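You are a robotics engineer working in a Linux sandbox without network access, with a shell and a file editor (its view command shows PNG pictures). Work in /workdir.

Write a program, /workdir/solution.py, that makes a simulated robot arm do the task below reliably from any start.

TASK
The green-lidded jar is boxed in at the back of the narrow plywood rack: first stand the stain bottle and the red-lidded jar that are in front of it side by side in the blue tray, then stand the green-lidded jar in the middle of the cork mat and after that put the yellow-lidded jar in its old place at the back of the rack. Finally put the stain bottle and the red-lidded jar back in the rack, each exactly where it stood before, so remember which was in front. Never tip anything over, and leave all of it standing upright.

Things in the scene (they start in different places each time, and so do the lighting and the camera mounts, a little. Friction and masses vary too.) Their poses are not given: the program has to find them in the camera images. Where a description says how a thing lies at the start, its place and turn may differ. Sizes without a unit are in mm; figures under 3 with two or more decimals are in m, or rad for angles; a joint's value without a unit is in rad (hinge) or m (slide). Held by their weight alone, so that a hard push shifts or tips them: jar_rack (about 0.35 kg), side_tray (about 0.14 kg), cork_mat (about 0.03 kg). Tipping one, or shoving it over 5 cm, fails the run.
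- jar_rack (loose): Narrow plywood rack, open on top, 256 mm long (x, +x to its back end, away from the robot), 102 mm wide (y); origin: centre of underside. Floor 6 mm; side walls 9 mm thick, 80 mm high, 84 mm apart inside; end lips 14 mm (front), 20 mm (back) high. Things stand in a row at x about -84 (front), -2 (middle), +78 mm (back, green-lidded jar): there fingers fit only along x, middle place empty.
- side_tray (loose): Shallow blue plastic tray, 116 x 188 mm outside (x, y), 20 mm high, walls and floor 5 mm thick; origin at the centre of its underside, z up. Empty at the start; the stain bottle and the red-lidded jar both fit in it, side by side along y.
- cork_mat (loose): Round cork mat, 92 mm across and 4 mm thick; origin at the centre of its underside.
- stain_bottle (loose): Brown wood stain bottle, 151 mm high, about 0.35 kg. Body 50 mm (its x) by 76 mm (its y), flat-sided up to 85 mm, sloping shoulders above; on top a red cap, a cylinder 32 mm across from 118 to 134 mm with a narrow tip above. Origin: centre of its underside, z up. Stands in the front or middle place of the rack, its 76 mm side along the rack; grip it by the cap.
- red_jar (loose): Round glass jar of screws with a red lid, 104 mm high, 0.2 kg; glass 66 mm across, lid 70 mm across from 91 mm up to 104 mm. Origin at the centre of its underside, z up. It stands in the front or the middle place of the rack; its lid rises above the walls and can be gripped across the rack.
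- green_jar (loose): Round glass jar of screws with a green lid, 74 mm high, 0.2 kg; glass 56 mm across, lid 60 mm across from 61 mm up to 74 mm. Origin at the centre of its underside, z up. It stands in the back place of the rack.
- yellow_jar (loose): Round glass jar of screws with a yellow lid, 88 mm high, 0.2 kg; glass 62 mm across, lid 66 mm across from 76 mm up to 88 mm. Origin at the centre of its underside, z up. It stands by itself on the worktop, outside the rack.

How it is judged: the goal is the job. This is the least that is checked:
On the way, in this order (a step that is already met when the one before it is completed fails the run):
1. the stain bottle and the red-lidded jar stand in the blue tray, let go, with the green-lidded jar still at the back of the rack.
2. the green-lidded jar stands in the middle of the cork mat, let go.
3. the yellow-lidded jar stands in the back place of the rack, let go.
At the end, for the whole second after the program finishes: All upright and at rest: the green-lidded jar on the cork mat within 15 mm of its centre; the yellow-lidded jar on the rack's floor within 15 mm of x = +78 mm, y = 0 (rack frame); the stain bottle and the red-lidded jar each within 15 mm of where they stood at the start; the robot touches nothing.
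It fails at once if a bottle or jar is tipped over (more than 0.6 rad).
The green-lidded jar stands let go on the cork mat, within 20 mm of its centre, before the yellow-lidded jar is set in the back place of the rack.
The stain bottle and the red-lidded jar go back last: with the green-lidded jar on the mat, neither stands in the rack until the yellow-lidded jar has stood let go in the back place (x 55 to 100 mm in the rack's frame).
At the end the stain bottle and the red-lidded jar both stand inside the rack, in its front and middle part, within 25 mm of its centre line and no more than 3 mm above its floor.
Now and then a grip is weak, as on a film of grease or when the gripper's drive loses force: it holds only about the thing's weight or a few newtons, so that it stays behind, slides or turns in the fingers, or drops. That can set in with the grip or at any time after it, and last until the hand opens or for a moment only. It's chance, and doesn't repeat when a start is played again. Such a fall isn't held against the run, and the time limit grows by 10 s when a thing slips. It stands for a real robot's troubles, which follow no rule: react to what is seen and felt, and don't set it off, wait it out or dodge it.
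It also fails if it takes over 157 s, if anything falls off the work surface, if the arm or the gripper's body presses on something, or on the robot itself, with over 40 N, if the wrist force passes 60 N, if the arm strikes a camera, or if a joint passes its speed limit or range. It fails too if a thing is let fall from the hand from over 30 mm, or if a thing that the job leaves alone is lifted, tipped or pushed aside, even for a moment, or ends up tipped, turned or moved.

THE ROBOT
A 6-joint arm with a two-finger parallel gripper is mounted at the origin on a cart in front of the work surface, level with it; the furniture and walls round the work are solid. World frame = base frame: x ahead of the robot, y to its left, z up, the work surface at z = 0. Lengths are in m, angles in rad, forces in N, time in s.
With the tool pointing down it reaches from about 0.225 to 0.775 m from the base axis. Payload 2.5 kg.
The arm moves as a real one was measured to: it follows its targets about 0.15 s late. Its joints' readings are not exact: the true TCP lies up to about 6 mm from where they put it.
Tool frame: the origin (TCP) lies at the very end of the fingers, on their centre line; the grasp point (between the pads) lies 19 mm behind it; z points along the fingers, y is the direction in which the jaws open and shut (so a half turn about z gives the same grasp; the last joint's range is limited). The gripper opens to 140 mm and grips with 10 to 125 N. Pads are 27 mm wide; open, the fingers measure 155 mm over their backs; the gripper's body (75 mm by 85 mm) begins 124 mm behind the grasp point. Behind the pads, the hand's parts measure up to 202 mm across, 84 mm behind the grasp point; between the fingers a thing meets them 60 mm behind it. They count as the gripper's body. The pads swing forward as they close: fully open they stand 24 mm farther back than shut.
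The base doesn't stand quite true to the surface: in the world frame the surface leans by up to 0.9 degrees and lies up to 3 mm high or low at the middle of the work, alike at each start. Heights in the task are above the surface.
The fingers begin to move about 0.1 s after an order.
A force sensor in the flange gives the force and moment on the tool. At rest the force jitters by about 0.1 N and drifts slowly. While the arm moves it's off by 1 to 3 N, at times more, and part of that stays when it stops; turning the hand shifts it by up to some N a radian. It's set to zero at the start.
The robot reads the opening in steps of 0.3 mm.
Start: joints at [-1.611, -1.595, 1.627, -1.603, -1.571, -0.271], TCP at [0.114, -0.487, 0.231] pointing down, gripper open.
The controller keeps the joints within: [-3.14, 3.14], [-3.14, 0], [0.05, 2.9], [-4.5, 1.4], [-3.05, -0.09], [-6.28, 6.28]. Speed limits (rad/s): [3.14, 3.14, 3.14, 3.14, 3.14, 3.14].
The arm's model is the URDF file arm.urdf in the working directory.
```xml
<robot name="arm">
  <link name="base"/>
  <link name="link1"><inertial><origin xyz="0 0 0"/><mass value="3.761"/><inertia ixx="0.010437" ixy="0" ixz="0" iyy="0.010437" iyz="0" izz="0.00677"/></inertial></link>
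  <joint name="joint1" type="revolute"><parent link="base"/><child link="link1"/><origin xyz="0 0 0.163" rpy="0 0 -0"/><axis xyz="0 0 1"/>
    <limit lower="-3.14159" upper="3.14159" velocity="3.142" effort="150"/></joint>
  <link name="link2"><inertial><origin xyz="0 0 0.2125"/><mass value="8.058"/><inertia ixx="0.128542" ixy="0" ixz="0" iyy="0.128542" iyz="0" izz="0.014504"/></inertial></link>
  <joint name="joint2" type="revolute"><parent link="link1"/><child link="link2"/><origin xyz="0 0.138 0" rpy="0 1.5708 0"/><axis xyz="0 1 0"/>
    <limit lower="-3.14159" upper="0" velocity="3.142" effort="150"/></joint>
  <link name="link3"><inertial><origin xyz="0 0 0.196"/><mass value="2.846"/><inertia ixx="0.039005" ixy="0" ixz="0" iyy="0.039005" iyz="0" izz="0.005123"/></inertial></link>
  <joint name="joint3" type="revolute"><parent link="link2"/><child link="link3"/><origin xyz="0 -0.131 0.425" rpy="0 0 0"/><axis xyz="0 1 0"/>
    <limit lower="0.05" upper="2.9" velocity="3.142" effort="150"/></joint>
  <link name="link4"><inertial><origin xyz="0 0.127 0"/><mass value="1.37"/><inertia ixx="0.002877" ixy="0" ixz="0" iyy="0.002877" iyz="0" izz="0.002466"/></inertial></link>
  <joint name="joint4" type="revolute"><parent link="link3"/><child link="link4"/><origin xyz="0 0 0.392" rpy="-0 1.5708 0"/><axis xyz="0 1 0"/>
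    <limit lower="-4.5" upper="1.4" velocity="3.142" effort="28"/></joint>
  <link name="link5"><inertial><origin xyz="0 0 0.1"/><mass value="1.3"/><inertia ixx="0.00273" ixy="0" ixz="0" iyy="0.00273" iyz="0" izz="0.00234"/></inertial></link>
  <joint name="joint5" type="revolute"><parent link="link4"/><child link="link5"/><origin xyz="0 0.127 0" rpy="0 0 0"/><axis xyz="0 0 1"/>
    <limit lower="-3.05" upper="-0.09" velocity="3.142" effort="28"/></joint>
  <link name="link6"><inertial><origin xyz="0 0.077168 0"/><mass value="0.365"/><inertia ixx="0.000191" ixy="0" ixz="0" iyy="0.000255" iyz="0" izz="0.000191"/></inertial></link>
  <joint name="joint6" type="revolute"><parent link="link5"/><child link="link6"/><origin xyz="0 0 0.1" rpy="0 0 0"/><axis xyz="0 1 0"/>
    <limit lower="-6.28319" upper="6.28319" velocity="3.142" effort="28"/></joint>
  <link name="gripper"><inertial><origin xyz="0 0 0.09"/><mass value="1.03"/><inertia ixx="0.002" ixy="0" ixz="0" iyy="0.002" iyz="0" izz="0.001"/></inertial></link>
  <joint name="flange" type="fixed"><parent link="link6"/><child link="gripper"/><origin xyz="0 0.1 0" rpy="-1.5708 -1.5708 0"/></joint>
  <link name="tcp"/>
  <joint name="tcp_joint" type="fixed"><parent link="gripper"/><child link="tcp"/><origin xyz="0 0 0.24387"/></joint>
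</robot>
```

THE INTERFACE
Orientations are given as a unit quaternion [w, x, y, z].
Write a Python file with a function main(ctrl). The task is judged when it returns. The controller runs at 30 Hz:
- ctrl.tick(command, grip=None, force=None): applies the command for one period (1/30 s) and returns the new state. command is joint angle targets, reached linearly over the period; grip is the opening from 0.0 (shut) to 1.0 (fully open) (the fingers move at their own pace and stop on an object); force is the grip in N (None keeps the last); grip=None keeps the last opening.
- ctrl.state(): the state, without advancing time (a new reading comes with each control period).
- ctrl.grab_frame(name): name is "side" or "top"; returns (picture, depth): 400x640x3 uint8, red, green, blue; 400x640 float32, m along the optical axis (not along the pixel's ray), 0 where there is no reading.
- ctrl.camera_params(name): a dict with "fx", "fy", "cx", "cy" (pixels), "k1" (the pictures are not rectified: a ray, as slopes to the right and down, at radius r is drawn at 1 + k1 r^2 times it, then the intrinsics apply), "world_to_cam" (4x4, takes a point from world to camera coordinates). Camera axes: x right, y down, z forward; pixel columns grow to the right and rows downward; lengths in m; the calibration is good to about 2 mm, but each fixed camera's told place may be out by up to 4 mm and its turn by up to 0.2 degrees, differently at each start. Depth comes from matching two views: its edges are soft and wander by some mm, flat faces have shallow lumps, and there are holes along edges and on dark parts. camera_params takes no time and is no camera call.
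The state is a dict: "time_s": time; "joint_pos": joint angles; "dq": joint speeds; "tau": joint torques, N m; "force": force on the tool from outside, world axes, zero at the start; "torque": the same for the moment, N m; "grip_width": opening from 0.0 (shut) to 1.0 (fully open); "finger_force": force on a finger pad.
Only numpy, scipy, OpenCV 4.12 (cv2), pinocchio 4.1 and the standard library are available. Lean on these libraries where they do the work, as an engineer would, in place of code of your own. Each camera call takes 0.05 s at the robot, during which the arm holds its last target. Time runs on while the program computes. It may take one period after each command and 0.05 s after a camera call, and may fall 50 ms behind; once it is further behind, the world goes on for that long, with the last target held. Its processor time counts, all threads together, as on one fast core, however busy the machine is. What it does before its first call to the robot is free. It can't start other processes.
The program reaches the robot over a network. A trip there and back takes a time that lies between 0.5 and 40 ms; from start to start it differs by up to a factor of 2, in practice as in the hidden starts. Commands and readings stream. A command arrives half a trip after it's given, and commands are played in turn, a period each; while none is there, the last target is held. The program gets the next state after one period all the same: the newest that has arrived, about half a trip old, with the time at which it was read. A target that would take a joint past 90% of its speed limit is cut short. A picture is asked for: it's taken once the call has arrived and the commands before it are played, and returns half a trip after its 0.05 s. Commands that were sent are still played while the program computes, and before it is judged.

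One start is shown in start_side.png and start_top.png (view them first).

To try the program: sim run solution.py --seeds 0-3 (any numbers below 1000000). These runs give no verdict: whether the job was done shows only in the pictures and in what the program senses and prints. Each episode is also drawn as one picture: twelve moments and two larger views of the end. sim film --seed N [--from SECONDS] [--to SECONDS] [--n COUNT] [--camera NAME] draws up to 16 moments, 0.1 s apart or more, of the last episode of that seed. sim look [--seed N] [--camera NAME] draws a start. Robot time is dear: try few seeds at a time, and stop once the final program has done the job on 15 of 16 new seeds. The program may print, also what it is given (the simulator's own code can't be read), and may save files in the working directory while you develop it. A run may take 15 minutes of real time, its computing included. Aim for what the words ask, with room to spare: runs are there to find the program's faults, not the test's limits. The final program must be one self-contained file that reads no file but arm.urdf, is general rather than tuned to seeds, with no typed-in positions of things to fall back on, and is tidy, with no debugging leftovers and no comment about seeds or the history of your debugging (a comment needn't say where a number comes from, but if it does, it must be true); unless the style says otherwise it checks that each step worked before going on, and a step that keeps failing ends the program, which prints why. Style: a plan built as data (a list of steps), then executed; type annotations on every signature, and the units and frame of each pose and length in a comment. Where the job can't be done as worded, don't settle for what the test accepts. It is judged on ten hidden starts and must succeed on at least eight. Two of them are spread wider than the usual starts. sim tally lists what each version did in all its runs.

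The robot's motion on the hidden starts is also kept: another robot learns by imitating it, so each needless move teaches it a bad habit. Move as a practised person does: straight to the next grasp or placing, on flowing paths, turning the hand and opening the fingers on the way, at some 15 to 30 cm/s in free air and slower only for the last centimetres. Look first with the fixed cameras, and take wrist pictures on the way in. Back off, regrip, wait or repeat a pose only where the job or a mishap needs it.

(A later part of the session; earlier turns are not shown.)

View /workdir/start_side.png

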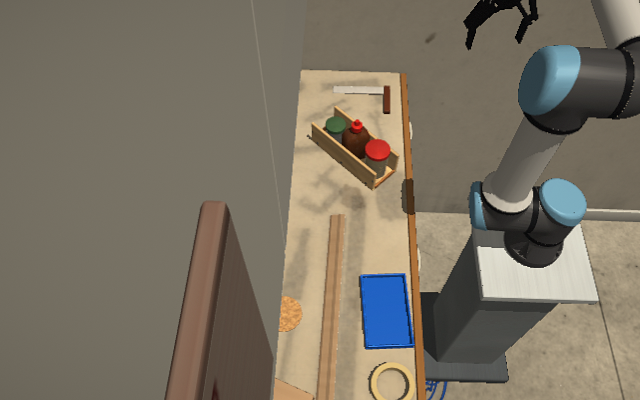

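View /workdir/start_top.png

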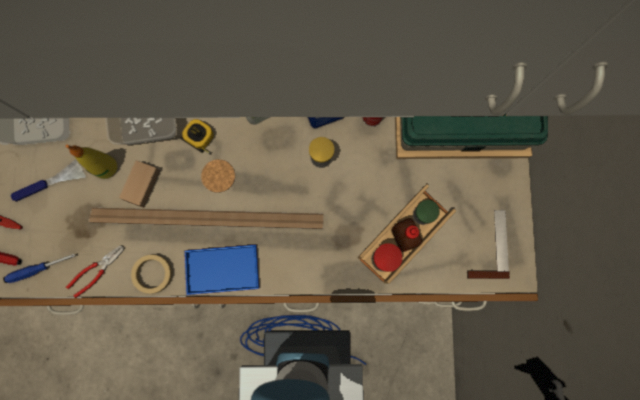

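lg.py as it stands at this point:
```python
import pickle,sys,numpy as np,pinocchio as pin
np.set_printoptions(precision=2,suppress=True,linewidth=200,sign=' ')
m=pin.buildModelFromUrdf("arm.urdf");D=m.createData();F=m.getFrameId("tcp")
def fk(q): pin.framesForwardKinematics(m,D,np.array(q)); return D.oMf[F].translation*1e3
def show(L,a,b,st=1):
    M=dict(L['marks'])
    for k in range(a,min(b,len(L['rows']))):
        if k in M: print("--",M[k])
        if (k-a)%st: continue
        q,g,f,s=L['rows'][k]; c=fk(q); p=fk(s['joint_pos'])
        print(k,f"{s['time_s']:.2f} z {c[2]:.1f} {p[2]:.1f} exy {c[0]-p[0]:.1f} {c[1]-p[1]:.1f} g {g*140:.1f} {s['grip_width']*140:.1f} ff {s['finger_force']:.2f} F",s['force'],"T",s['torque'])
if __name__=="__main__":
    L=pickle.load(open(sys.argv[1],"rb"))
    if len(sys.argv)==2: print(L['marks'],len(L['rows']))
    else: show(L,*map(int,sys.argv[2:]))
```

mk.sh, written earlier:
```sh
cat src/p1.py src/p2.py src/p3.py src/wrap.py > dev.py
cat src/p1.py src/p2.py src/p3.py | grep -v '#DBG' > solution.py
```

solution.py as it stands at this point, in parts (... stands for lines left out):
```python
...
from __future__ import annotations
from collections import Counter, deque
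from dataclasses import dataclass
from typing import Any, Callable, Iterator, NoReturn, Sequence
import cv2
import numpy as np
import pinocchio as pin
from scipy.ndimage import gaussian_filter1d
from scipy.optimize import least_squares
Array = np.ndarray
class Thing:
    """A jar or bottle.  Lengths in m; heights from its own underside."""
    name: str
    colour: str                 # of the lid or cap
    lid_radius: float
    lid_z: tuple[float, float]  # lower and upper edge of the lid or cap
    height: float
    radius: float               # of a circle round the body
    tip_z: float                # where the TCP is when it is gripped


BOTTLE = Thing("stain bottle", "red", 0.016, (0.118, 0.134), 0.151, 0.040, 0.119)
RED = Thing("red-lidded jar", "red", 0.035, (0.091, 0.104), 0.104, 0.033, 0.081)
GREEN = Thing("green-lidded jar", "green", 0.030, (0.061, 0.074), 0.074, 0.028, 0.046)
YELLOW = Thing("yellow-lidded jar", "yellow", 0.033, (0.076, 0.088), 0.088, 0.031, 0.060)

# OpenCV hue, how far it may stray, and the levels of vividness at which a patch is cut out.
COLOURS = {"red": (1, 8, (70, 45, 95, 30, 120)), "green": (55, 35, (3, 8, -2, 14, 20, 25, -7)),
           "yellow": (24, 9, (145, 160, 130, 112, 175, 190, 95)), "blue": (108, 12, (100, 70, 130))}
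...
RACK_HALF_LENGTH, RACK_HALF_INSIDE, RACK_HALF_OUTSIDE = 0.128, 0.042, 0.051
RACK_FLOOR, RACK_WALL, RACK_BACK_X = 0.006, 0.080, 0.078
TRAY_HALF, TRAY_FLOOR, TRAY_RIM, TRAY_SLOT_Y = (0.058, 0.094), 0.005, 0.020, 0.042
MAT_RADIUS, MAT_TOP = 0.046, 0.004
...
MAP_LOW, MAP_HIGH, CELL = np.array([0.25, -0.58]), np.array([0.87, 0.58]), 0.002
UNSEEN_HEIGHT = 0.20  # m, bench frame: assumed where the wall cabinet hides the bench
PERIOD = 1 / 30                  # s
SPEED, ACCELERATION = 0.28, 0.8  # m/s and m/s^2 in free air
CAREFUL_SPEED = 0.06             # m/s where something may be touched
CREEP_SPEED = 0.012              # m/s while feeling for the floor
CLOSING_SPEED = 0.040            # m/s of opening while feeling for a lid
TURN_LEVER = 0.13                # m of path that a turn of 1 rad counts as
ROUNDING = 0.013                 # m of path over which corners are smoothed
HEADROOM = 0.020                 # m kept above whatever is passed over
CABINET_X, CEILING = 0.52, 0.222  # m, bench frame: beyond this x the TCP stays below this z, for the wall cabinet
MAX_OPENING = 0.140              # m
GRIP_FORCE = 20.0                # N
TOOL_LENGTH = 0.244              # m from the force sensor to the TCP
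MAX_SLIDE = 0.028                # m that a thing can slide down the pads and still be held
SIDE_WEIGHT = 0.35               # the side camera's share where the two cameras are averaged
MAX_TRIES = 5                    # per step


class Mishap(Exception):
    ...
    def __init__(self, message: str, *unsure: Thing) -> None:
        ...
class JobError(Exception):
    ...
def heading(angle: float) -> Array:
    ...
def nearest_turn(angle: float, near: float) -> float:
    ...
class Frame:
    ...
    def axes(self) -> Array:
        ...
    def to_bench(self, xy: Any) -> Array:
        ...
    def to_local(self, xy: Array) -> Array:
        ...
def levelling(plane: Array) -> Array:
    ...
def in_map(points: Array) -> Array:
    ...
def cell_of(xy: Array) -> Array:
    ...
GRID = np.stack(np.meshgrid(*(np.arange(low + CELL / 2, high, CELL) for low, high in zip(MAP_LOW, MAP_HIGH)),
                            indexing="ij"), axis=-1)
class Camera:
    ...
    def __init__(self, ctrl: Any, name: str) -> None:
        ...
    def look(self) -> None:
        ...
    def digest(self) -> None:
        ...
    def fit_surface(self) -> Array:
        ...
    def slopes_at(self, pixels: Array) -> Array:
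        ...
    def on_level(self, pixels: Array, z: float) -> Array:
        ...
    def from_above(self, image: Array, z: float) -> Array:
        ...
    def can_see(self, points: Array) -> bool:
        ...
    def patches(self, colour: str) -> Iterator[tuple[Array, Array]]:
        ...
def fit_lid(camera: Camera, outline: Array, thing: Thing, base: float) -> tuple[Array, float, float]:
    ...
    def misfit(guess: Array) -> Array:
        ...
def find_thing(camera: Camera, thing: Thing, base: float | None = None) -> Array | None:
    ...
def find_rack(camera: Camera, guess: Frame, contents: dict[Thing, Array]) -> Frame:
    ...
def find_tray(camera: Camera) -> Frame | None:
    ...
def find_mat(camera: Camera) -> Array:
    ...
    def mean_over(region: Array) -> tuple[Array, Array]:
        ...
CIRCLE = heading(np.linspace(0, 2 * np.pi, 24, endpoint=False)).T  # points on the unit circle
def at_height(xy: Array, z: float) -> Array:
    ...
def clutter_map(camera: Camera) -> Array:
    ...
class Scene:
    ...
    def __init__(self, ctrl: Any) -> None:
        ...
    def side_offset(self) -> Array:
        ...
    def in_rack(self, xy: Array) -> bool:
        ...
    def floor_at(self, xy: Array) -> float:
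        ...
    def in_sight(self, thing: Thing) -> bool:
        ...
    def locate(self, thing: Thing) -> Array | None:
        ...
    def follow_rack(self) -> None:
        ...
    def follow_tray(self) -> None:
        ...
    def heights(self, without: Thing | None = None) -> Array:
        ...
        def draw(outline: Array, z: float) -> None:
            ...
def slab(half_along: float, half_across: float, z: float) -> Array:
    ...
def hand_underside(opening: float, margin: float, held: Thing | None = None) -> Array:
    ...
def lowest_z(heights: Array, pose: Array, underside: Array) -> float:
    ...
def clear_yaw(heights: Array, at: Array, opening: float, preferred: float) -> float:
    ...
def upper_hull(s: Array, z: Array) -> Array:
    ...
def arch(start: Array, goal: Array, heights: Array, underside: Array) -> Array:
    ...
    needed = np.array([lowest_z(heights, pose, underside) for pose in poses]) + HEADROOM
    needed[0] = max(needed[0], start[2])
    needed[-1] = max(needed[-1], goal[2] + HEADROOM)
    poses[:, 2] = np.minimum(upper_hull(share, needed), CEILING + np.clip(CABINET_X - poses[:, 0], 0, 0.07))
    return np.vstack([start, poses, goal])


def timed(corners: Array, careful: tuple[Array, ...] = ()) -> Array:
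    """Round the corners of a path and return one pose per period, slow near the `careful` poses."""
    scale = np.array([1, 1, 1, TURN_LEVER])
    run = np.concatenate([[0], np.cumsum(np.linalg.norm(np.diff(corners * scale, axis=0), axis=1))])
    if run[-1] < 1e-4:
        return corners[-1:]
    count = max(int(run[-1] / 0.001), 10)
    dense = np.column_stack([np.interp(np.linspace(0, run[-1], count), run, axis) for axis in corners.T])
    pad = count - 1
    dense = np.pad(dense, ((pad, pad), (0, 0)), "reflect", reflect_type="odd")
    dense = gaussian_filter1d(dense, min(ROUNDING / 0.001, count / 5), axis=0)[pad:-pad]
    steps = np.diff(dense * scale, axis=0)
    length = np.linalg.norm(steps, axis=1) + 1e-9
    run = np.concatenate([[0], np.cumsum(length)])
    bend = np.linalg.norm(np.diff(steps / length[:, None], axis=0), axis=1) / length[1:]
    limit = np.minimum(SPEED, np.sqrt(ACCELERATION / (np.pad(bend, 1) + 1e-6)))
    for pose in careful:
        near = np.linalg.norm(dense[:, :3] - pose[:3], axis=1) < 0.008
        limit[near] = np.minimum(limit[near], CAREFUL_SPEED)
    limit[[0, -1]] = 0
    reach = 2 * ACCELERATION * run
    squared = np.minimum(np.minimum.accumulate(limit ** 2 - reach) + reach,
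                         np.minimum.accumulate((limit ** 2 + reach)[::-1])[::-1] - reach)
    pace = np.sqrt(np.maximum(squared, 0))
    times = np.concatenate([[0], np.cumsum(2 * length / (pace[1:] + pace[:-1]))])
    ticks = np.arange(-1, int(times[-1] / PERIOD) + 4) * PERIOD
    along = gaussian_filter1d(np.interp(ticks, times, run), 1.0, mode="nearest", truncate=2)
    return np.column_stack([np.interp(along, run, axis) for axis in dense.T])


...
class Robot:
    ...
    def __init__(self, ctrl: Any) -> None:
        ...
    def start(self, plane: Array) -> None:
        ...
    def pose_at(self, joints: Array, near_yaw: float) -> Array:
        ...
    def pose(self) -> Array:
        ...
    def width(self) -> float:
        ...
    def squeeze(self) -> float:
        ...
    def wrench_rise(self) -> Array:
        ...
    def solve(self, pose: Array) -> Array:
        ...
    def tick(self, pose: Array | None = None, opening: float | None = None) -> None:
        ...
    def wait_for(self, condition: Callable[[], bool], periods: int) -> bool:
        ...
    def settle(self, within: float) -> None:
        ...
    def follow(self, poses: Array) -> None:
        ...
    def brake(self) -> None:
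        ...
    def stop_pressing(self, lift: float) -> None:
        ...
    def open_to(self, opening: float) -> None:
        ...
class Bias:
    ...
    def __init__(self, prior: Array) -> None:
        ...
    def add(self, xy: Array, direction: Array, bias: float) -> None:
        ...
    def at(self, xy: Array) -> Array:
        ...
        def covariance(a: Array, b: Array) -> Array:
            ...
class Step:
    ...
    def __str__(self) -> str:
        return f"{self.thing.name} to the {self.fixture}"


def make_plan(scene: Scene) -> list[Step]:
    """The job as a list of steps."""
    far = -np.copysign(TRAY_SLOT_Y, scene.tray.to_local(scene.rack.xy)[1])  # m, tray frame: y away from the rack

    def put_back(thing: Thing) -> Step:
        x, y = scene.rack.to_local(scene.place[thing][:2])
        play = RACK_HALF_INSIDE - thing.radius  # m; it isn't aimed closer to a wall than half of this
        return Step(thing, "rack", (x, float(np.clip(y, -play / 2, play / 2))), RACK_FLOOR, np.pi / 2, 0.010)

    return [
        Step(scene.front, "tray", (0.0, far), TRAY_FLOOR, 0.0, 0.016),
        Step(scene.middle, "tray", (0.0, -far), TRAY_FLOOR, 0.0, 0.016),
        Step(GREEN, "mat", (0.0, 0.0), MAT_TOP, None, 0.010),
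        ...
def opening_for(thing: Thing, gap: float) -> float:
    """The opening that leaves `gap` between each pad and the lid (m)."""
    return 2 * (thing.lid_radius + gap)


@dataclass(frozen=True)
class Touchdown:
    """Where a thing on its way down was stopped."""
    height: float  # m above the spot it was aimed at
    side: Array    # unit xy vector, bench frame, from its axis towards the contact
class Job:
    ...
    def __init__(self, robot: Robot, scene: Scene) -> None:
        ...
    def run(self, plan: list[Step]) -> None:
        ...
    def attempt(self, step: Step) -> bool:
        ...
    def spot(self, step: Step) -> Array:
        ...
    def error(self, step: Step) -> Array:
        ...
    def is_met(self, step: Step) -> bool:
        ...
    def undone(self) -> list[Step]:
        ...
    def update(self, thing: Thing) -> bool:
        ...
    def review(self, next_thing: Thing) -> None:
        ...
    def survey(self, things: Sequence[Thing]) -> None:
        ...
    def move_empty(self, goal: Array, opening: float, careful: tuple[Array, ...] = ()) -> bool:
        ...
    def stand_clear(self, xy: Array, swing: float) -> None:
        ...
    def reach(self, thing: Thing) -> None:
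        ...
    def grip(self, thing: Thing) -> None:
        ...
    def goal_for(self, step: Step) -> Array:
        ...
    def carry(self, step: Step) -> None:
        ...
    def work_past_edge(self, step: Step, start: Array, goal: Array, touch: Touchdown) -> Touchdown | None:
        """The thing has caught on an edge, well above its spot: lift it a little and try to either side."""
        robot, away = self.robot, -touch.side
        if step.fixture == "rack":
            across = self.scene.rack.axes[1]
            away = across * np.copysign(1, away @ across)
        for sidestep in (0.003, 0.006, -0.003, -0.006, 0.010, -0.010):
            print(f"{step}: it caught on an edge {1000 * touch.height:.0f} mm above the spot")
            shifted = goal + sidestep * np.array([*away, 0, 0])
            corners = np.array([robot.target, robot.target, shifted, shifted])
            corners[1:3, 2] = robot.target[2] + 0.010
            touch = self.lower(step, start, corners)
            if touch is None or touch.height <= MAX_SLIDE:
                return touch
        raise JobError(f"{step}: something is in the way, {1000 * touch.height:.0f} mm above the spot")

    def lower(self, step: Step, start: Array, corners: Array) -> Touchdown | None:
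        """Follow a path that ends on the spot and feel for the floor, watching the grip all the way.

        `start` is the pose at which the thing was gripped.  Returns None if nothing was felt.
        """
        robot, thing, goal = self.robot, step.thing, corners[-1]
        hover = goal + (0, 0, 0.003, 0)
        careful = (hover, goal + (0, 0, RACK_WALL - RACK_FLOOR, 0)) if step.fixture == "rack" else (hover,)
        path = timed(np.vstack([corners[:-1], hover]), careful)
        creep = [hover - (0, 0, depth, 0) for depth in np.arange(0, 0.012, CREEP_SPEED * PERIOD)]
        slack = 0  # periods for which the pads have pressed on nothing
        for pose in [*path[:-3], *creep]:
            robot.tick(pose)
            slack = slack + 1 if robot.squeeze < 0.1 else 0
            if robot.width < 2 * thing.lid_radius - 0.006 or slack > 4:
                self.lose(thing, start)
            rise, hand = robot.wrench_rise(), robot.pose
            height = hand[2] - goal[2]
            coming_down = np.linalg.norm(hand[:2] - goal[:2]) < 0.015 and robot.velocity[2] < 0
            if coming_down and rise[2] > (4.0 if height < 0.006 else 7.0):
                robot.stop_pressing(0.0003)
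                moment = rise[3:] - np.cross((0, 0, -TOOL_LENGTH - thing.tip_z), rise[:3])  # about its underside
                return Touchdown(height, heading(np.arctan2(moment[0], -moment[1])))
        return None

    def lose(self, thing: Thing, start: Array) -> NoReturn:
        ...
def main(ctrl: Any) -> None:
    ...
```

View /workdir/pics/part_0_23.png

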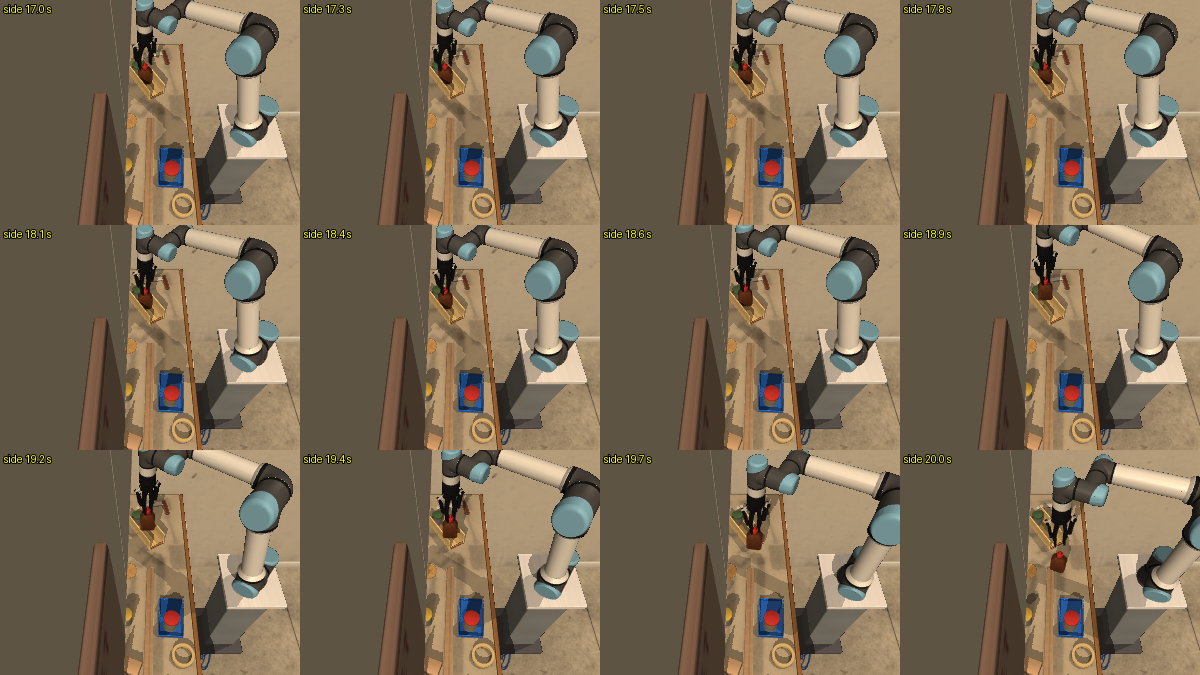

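```bash
cd /workdir; sim film --seed 23 --from 19.9 --to 21.2 --n 8 --camera side; ls -t pics | head -2
```

```text
picture: /workdir/pics/part_1_23.png
part_1_23.png
part_0_23.png
```

View /workdir/pics/part_1_23.png

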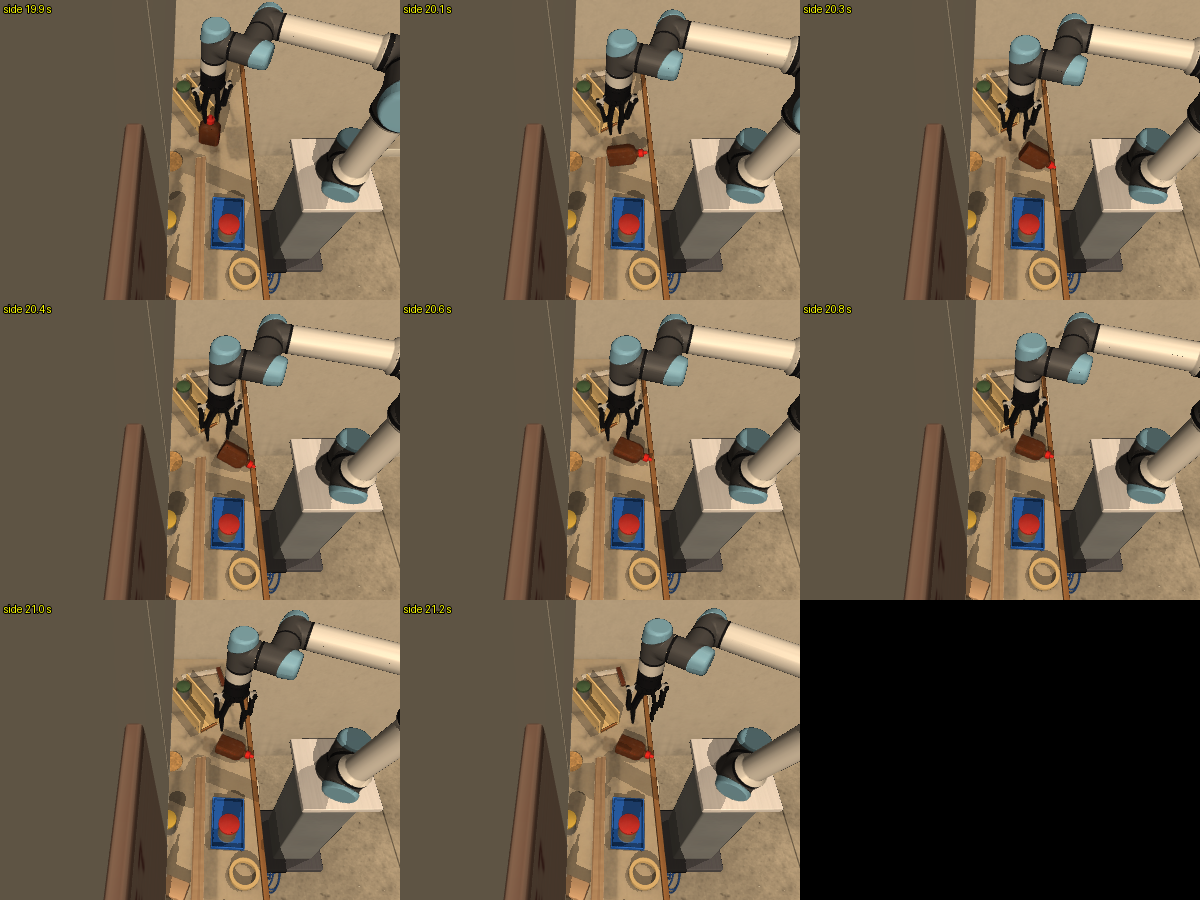

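```bash
cd /workdir; python3 - <<'E'
s=open('src/p1.py').read()
s=s.replace("GRIP_FORCE = 20.0                # N\n","GRIP_FORCE = 15.0                # N: light enough that a thing which is struck slides in the pads\n")
s=s.replace("    tip_z: float                # where the TCP is when it is gripped\n","    tip_z: float                # where the TCP is when it is gripped\n    speed: float = 0.28         # m/s at which it is carried\n")
s=s.replace("0.151, 0.040, 0.119)","0.151, 0.040, 0.119, speed=0.22)")
open('src/p1.py','w').write(s)
s=open('src/p2.py').read()
s=s.replace("def timed(corners: Array, careful: tuple[Array, ...] = ()) -> Array:","def timed(corners: Array, careful: tuple[Array, ...] = (), speed: float = SPEED) -> Array:")
s=s.replace('return one pose per period, slow near the `careful` poses.','return one pose per period: at `speed` (m/s), but slow near `careful` poses.').replace("np.minimum(SPEED,","np.minimum(speed,")
open('src/p2.py','w').write(s)
s=open('src/p3.py').read()
s=s.replace("hover]), careful)","hover]), careful, thing.speed)")
s=s.replace("    side: Array    # unit xy vector, bench frame, from its axis towards the contact","    away: Array    # unit xy vector, bench frame, that leads away from the contact")
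s=s.replace("self.robot, -touch.side","self.robot, touch.away")
s=s.replace("(0.003, 0.006, -0.003, -0.006, 0.010, -0.010):","(0.004, -0.004, 0.008, -0.008, 0.012, -0.012):  # m").replace("robot.target[2] + 0.010","robot.target[2] + 0.016")
s=s.replace('''                return Touchdown(height, heading(np.arctan2(moment[0], -moment[1])))''','''                push = rise[:2] + np.array([moment[1], -moment[0]]) / thing.radius
                return Touchdown(height, heading(np.arctan2(push[1], push[0])))''')
s=s.replace('''
    def put_back''','''    from_yellow = -scene.mat.to_local(scene.place[YELLOW][:2])  # m, mat frame
    distance = np.linalg.norm(from_yellow)
    middle_of_mat = from_yellow / distance * np.clip(0.083 - distance, 0, 0.004)  # leaves room if that jar is close by

    def put_back''').replace('Step(GREEN, "mat", (0.0, 0.0),','Step(GREEN, "mat", tuple(middle_of_mat),')
open('src/p3.py','w').write(s)
E
sh mk.sh; awk 'length>120{print FILENAME": "FNR": "length}' solution.py; sed -n 1,135p solution.py; python3 -m pyflakes solution.py
(cat dev.py src/inj.py; echo 'FAULTS={("gre",1):("z",-.018),("sta",2):("jaw",.007)}') > injA.py;  sim run injA.py --seeds 11 | grep -v "\. seen"
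```

```text
solution.py: 209: 122
solution.py: 776: 121
solution.py: 795: 121
solution.py: 826: 121
"""Swap the jar at the back of a narrow rack, and put back what stood in front of it.

Units are m, rad, N and s throughout.  Frames:
  world  the robot's base frame;
  bench  the world frame levelled to the measured work surface, which is its z = 0;
  rack, tray  as in the task, given as a Frame (place and turn) on the bench.
A pose of the hand is (x, y, z, yaw) in the bench frame: the TCP, pointing straight down,
and the heading of the line along which the jaws open.
"""
from __future__ import annotations

from collections import Counter, deque
from dataclasses import dataclass
from typing import Any, Callable, Iterator, NoReturn, Sequence

import cv2
import numpy as np
import pinocchio as pin
from scipy.ndimage import gaussian_filter1d
from scipy.optimize import least_squares

Array = np.ndarray


# ---------------------------------------------------------------- the things

@dataclass(frozen=True)
class Thing:
    """A jar or bottle.  Lengths in m; heights from its own underside."""
    name: str
    colour: str                 # of the lid or cap
    lid_radius: float
    lid_z: tuple[float, float]  # lower and upper edge of the lid or cap
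    height: float
    radius: float               # of a circle round the body
    tip_z: float                # where the TCP is when it is gripped
    speed: float = 0.28         # m/s at which it is carried


BOTTLE = Thing("stain bottle", "red", 0.016, (0.118, 0.134), 0.151, 0.040, 0.119, speed=0.22)
RED = Thing("red-lidded jar", "red", 0.035, (0.091, 0.104), 0.104, 0.033, 0.081)
GREEN = Thing("green-lidded jar", "green", 0.030, (0.061, 0.074), 0.074, 0.028, 0.046)
YELLOW = Thing("yellow-lidded jar", "yellow", 0.033, (0.076, 0.088), 0.088, 0.031, 0.060)

# OpenCV hue, how far it may stray, and the levels of vividness at which a patch is cut out.
COLOURS = {"red": (1, 8, (70, 45, 95, 30, 120)), "green": (55, 35, (3, 8, -2, 14, 20, 25, -7)),
           "yellow": (24, 9, (145, 160, 130, 112, 175, 190, 95)), "blue": (108, 12, (100, 70, 130))}

# m, each in the fixture's own frame
RACK_HALF_LENGTH, RACK_HALF_INSIDE, RACK_HALF_OUTSIDE = 0.128, 0.042, 0.051
RACK_FLOOR, RACK_WALL, RACK_BACK_X = 0.006, 0.080, 0.078
TRAY_HALF, TRAY_FLOOR, TRAY_RIM, TRAY_SLOT_Y = (0.058, 0.094), 0.005, 0.020, 0.042
MAT_RADIUS, MAT_TOP = 0.046, 0.004

# The part of the bench that is searched and mapped: m, bench frame.
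MAP_LOW, MAP_HIGH, CELL = np.array([0.25, -0.58]), np.array([0.87, 0.58]), 0.002
UNSEEN_HEIGHT = 0.20  # m, bench frame: assumed where the wall cabinet hides the bench

PERIOD = 1 / 30                  # s
SPEED, ACCELERATION = 0.28, 0.8  # m/s and m/s^2 in free air
CAREFUL_SPEED = 0.06             # m/s where something may be touched
CREEP_SPEED = 0.012              # m/s while feeling for the floor
CLOSING_SPEED = 0.040            # m/s of opening while feeling for a lid
TURN_LEVER = 0.13                # m of path that a turn of 1 rad counts as
ROUNDING = 0.013                 # m of path over which corners are smoothed
HEADROOM = 0.020                 # m kept above whatever is passed over
CABINET_X, CEILING = 0.52, 0.222  # m, bench frame: beyond this x the TCP stays below this z, for the wall cabinet
MAX_OPENING = 0.140              # m
GRIP_FORCE = 15.0                # N: light enough that a thing which is struck slides in the pads
TOOL_LENGTH = 0.244              # m from the force sensor to the TCP
MAX_SLIDE = 0.028                # m that a thing can slide down the pads and still be held
SIDE_WEIGHT = 0.35               # the side camera's share where the two cameras are averaged
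MAX_TRIES = 5                    # per step


class Mishap(Exception):
    """A try went wrong and the hand is empty; the step can be tried again."""

    def __init__(self, message: str, *unsure: Thing) -> None:
        super().__init__(message)
        self.unsure = unsure  # the things that must be looked for first


class JobError(Exception):
    """The job can't go on; the message says why."""


def heading(angle: float) -> Array:
    """Unit vector in the plane at `angle` (rad) from x."""
    return np.array([np.cos(angle), np.sin(angle)])


def nearest_turn(angle: float, near: float) -> float:
    """`angle` plus the half turns that bring it closest to `near` (rad)."""
    return angle + np.pi * round((near - angle) / np.pi)


@dataclass(frozen=True)
class Frame:
    """A place and turn on the bench."""
    xy: Array   # m, bench frame
    yaw: float  # rad, heading of its x axis in the bench frame

    @property
    def axes(self) -> Array:
        """Its x and y axes as rows, bench frame."""
        return np.array([heading(self.yaw), heading(self.yaw + np.pi / 2)])

    def to_bench(self, xy: Any) -> Array:
        return self.xy + np.asarray(xy) @ self.axes

    def to_local(self, xy: Array) -> Array:
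        return (xy - self.xy) @ self.axes.T


# ---------------------------------------------------------------- seeing

def levelling(plane: Array) -> Array:
    """4x4 from bench to world, for the surface z = plane . (x, y, 1) (m, world frame)."""
    pose = np.eye(4)
    pose[:3, :3] = pin.exp3(np.array([plane[1], -plane[0], 0.0]))
    pose[2, 3] = plane[2]
    return pose


def in_map(points: Array) -> Array:
    """Which of the points (m, bench frame) lie over the mapped part of the bench."""
    return np.all((points[..., :2] > MAP_LOW) & (points[..., :2] < MAP_HIGH), axis=-1)


def cell_of(xy: Array) -> Array:
    """Map indices of points (m, bench frame)."""
    last = np.round((MAP_HIGH - MAP_LOW) / CELL).astype(int) - 1
    return np.clip(((xy - MAP_LOW) / CELL).astype(int), 0, last)

seed 11: stopped at 46.62 s: the force at the wrist passed 60 N (46.62 s, 0.33 s of it while the program computed)
  peaks (forces smoothed over 0.04 s; joint_speed as a share of its limit): {'wrist_N': 60.66, 'joint_speed': 0.31}
  printed:
      . front stain bottle rack [ 552.3 -291.5] -60 Y [649.5 199.8] mat [651. 125.]
      . touch stain bottle True -3.0 bias [4.2 0.7] prior [4.2 0.7] yaw -150 w 30.1 ff 15.2
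      . set stain bottle -0.7 t 7.9
      . touch red-lidded jar True -1.5 bias [6.6 2.1] prior [4.2 0.7] yaw -150 w 69.2 ff 13.2
      . set red-lidded jar -0.7 t 15.2
      . touch green-lidded jar True 0.0 bias [7.5 2.6] prior [4.2 0.7] yaw -240 w 59.1 ff 15.0
    INJECT ('gre', 1) z -0.018
      . set green-lidded jar 15.8 t 22.3
      . touch yellow-lidded jar True 0.0 bias [5.9 1.6] prior [4.2 0.7] yaw -210 w 65.0 ff 15.5
      . set yellow-lidded jar 0.5 t 29.0
      . touch red-lidded jar False 0.0 bias [5.9 1.7] prior [4.2 0.7] yaw -185 w 68.9 ff 14.8
      . set red-lidded jar 1.3 t 36.2
      . touch stain bottle False -0.0 bias [5.7 1.6] prior [4.2 0.7] yaw -185 w 29.9 ff 15.3
    INJECT ('sta', 2) jaw 0.007
    stain bottle to the rack: it caught on an edge 73 mm above the spot
    stain bottle to the rack: it caught on an edge 71 mm above the spot
    stain bottle to the rack: it caught on an edge 70 mm above the spot
    stain bottle to the rack: it caught on an edge 66 mm above the spot
    stain bottle to the rack: it caught on an edge 68 mm above the spot
    stain bottle to the rack: it caught on an edge 63 mm above the spot
    log logs/7899955.pkl
seed 11 drawn, picture: /workdir/pics/film_36_11.png
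1 run
```

```bash
cd /workdir; python3 - <<'E'
from lg import *
L=pickle.load(open("logs/7899955.pkl","rb")); R=L['rows']
F=np.array([np.linalg.norm(r[3]['force']) for r in R]); ks=[k for k in range(1,len(F)-1) if F[k]>19 and F[k]>=F[k-1] and F[k]>F[k+1]]; print([(k,round(F[k])) for k in ks])
a=[m for m in L['marks'] if m[1]=="carry stain bottle"][1][0]
c=np.array([np.cos(np.radians(-150)),np.sin(np.radians(-150))]); p=np.array([-c[1],c[0]]); o=fk(R[L['marks'][2][0]][0])
for k in range(a+68,len(R)):
    q,g,f,s=R[k]; P=fk(s['joint_pos']); T=s['torque']; Fo=s['force']
    print(k,f"z {fk(q)[2]:.0f} {P[2]:.1f} c {(P-o)[:2]@c:.1f} p {(P-o)[:2]@p:.1f} w {s['grip_width']*140:.1f} Fc {Fo[:2]@c:.1f} Fp {Fo[:2]@p:.1f} Fz {Fo[2]:.1f} Mc {np.array([-T[1],T[0]])@c:.2f} Mp {np.array([-T[1],T[0]])@p:.2f}") if k%2==0 else 0
E
sim film --seed 11 --from 42 --to 46.6 --n 6 --camera side
```

View /workdir/pics/film_36_11.png

```text
[(651, 44), (1265, 27), (1285, 26), (1305, 40), (1328, 54), (1349, 70)]
1246 z 235 235.3 c -4.8 p -52.5 w 29.9 Fc 0.3 Fp 1.1 Fz -1.7 Mc -0.02 Mp -0.00
1248 z 230 235.8 c -1.0 p -38.7 w 29.9 Fc -2.2 Fp 0.6 Fz -1.6 Mc -0.01 Mp 0.08
1250 z 225 234.3 c 2.5 p -26.2 w 29.9 Fc -0.9 Fp 1.6 Fz -2.0 Mc 0.03 Mp 0.17
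1252 z 216 230.9 c 5.3 p -16.0 w 29.9 Fc 0.5 Fp 2.7 Fz -2.2 Mc 0.05 Mp 0.20
1254 z 209 225.6 c 7.4 p -8.9 w 29.9 Fc 0.8 Fp 2.1 Fz -1.4 Mc 0.04 Mp 0.20
1256 z 204 218.8 c 8.6 p -4.6 w 29.9 Fc 0.3 Fp 1.3 Fz -2.7 Mc 0.02 Mp 0.14
1258 z 200 212.1 c 9.3 p -2.5 w 29.9 Fc 0.7 Fp -0.1 Fz -2.5 Mc 0.00 Mp 0.09
1260 z 196 206.5 c 9.6 p -1.5 w 29.9 Fc 0.3 Fp -0.4 Fz -2.8 Mc -0.01 Mp 0.02
1262 z 192 201.8 c 9.7 p -1.0 w 29.9 Fc -0.6 Fp -0.0 Fz -1.8 Mc -0.01 Mp 0.01
1264 z 187 197.8 c 9.4 p -0.5 w 29.9 Fc -4.1 Fp -1.5 Fz 20.5 Mc -1.52 Mp -0.46
1266 z 198 195.6 c 8.2 p 0.5 w 29.9 Fc -8.0 Fp -1.4 Fz 23.7 Mc -2.75 Mp -0.32
1268 z 199 195.0 c 9.2 p -0.2 w 29.9 Fc -1.7 Fp -0.2 Fz 8.5 Mc -0.35 Mp -0.25
1270 z 202 196.6 c 9.2 p -0.5 w 29.9 Fc 0.7 Fp 0.8 Fz -3.0 Mc 0.31 Mp 0.01
1272 z 205 198.2 c 9.3 p -0.7 w 29.9 Fc 0.4 Fp 0.3 Fz -2.9 Mc -0.02 Mp -0.00
1274 z 204 200.7 c 9.0 p -0.7 w 29.9 Fc -0.4 Fp -0.4 Fz -2.3 Mc -0.01 Mp -0.05
1276 z 201 202.8 c 8.2 p -0.6 w 29.9 Fc 0.6 Fp 0.8 Fz -0.9 Mc -0.03 Mp -0.01
1278 z 197 202.9 c 7.4 p -0.5 w 29.9 Fc -0.0 Fp 0.6 Fz -2.2 Mc -0.05 Mp 0.03
1280 z 193 200.8 c 6.7 p -0.5 w 29.9 Fc -0.5 Fp 0.9 Fz -2.5 Mc -0.05 Mp -0.03
1282 z 188 197.6 c 6.4 p -0.6 w 29.9 Fc 0.5 Fp 0.7 Fz -2.3 Mc -0.04 Mp -0.01
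1284 z 196 194.8 c 5.4 p 0.0 w 29.9 Fc -5.5 Fp -0.2 Fz 23.4 Mc -2.10 Mp -0.38
1286 z 196 193.0 c 4.9 p 0.3 w 29.9 Fc -1.9 Fp -0.4 Fz 15.4 Mc -0.13 Mp -0.31
1288 z 198 194.4 c 5.4 p -0.1 w 29.9 Fc -4.4 Fp 0.2 Fz 7.6 Mc -1.80 Mp -0.17
1290 z 202 195.5 c 6.1 p -0.5 w 29.9 Fc 0.1 Fp -0.1 Fz -2.6 Mc -0.05 Mp 0.00
1292 z 205 197.4 c 6.7 p -0.7 w 29.9 Fc -0.3 Fp -0.3 Fz -2.8 Mc -0.06 Mp -0.05
1294 z 204 200.2 c 7.5 p -0.7 w 29.9 Fc -0.4 Fp 0.5 Fz -3.2 Mc -0.08 Mp 0.01
1296 z 200 202.5 c 8.8 p -0.6 w 29.9 Fc -0.2 Fp 0.0 Fz -2.2 Mc -0.06 Mp -0.02
1298 z 196 202.5 c 10.4 p -0.4 w 29.9 Fc -0.8 Fp 0.2 Fz -1.6 Mc -0.01 Mp 0.01
1300 z 192 200.4 c 11.7 p -0.5 w 29.9 Fc -0.3 Fp -0.0 Fz -2.6 Mc -0.01 Mp -0.01
1302 z 187 197.3 c 12.6 p -0.5 w 29.9 Fc -0.6 Fp 0.9 Fz -1.5 Mc -0.02 Mp -0.00
1304 z 179 194.2 c 12.5 p 0.0 w 29.9 Fc -5.7 Fp -1.6 Fz 28.9 Mc -1.73 Mp -0.66
1306 z 195 191.7 c 11.6 p 1.2 w 30.1 Fc -7.8 Fp -1.0 Fz 34.2 Mc -2.14 Mp -0.40
1308 z 195 190.9 c 12.9 p 0.4 w 30.1 Fc -0.1 Fp 0.2 Fz 13.6 Mc 0.62 Mp -0.11
1310 z 199 193.1 c 12.1 p 0.2 w 29.9 Fc -3.8 Fp 0.4 Fz 1.4 Mc -1.59 Mp -0.08
1312 z 203 194.6 c 12.3 p -0.2 w 29.9 Fc 0.5 Fp 0.3 Fz -2.3 Mc 0.01 Mp 0.03
1314 z 204 197.5 c 11.4 p -0.3 w 29.9 Fc 0.5 Fp -0.1 Fz -2.2 Mc 0.01 Mp -0.08
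1316 z 202 200.8 c 9.7 p -0.2 w 29.9 Fc 0.4 Fp 0.5 Fz -2.0 Mc -0.00 Mp 0.01
1318 z 198 202.2 c 7.4 p -0.2 w 29.9 Fc -1.3 Fp 0.5 Fz -2.0 Mc -0.06 Mp -0.00
1320 z 194 201.1 c 5.3 p -0.3 w 29.9 Fc -0.0 Fp 0.6 Fz -2.5 Mc -0.08 Mp -0.03
1322 z 189 198.4 c 3.9 p -0.4 w 29.9 Fc -0.6 Fp 1.1 Fz -2.6 Mc -0.08 Mp 0.00
1324 z 183 194.8 c 3.0 p -0.5 w 29.9 Fc -0.3 Fp 0.5 Fz -2.1 Mc -0.07 Mp -0.03
1326 z 172 190.6 c 2.1 p -0.2 w 30.1 Fc -6.9 Fp -0.3 Fz 23.6 Mc -1.97 Mp -0.33
1328 z 191 187.1 c 0.5 p 1.2 w 30.1 Fc -8.5 Fp -4.9 Fz 53.0 Mc -0.29 Mp -1.94
1330 z 192 187.4 c 1.5 p 0.8 w 30.1 Fc -2.2 Fp -2.1 Fz 28.2 Mc 0.56 Mp -1.14
1332 z 195 189.7 c 1.2 p 0.3 w 30.1 Fc -5.6 Fp -0.4 Fz 7.8 Mc -2.09 Mp -0.36
1334 z 200 191.0 c 2.3 p -0.3 w 30.1 Fc -0.5 Fp 0.6 Fz -3.2 Mc -0.05 Mp 0.10
1336 z 202 194.0 c 3.4 p -0.5 w 30.1 Fc -0.1 Fp 0.3 Fz -2.2 Mc -0.13 Mp -0.11
1338 z 201 197.7 c 5.5 p -0.4 w 30.1 Fc -0.4 Fp 1.0 Fz -1.0 Mc -0.12 Mp 0.03
1340 z 198 200.0 c 8.5 p -0.3 w 30.1 Fc -0.2 Fp 0.4 Fz -1.5 Mc -0.06 Mp -0.03
1342 z 194 199.8 c 11.5 p -0.4 w 30.1 Fc -0.6 Fp 1.1 Fz -1.3 Mc -0.01 Mp -0.01
1344 z 189 197.8 c 13.8 p -0.4 w 30.1 Fc -0.2 Fp 0.8 Fz -2.0 Mc -0.01 Mp -0.01
1346 z 182 194.6 c 15.5 p -0.4 w 30.1 Fc 0.1 Fp 0.3 Fz -1.4 Mc -0.01 Mp -0.01
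1348 z 193 191.5 c 15.7 p 0.4 w 30.1 Fc -6.3 Fp -4.5 Fz 46.0 Mc -1.60 Mp -1.77
1350 z 193 191.1 c 15.1 p 1.6 w 30.1 Fc -5.6 Fp -6.0 Fz 52.0 Mc -0.73 Mp -2.26
1352 z 195 192.3 c 15.4 p 0.7 w 30.1 Fc -2.6 Fp -1.9 Fz 17.3 Mc -0.46 Mp -0.81
1354 z 200 193.0 c 15.7 p -0.1 w 30.1 Fc -0.2 Fp 0.2 Fz 0.2 Mc 0.00 Mp -0.19
1356 z 204 194.6 c 15.4 p -0.6 w 30.1 Fc -0.4 Fp 0.1 Fz -3.6 Mc 0.04 Mp 0.02
1358 z 205 198.1 c 13.8 p -0.6 w 30.1 Fc -0.0 Fp 0.0 Fz -2.4 Mc 0.03 Mp -0.04
1360 z 203 201.5 c 10.8 p -0.5 w 30.1 Fc -0.4 Fp 0.8 Fz -1.9 Mc -0.00 Mp 0.03
1362 z 199 202.9 c 7.2 p -0.4 w 30.1 Fc 0.1 Fp 1.0 Fz -1.2 Mc -0.09 Mp -0.02
1364 z 195 202.0 c 3.9 p -0.5 w 30.1 Fc -0.0 Fp 1.4 Fz -1.5 Mc -0.12 Mp -0.01
1366 z 191 199.6 c 1.6 p -0.5 w 30.1 Fc 0.3 Fp 0.8 Fz -1.9 Mc -0.13 Mp -0.01
1368 z 186 196.2 c 0.0 p -0.6 w 30.1 Fc 0.2 Fp -0.0 Fz -2.4 Mc -0.08 Mp -0.01
1370 z 177 192.3 c -1.0 p -0.5 w 30.1 Fc -0.5 Fp 0.7 Fz -2.1 Mc -0.08 Mp 0.00
1372 z 165 187.5 c -2.3 p 0.1 w 30.1 Fc -6.9 Fp -3.6 Fz 37.0 Mc -0.95 Mp -1.13
picture: /workdir/pics/part_2_11.png
```

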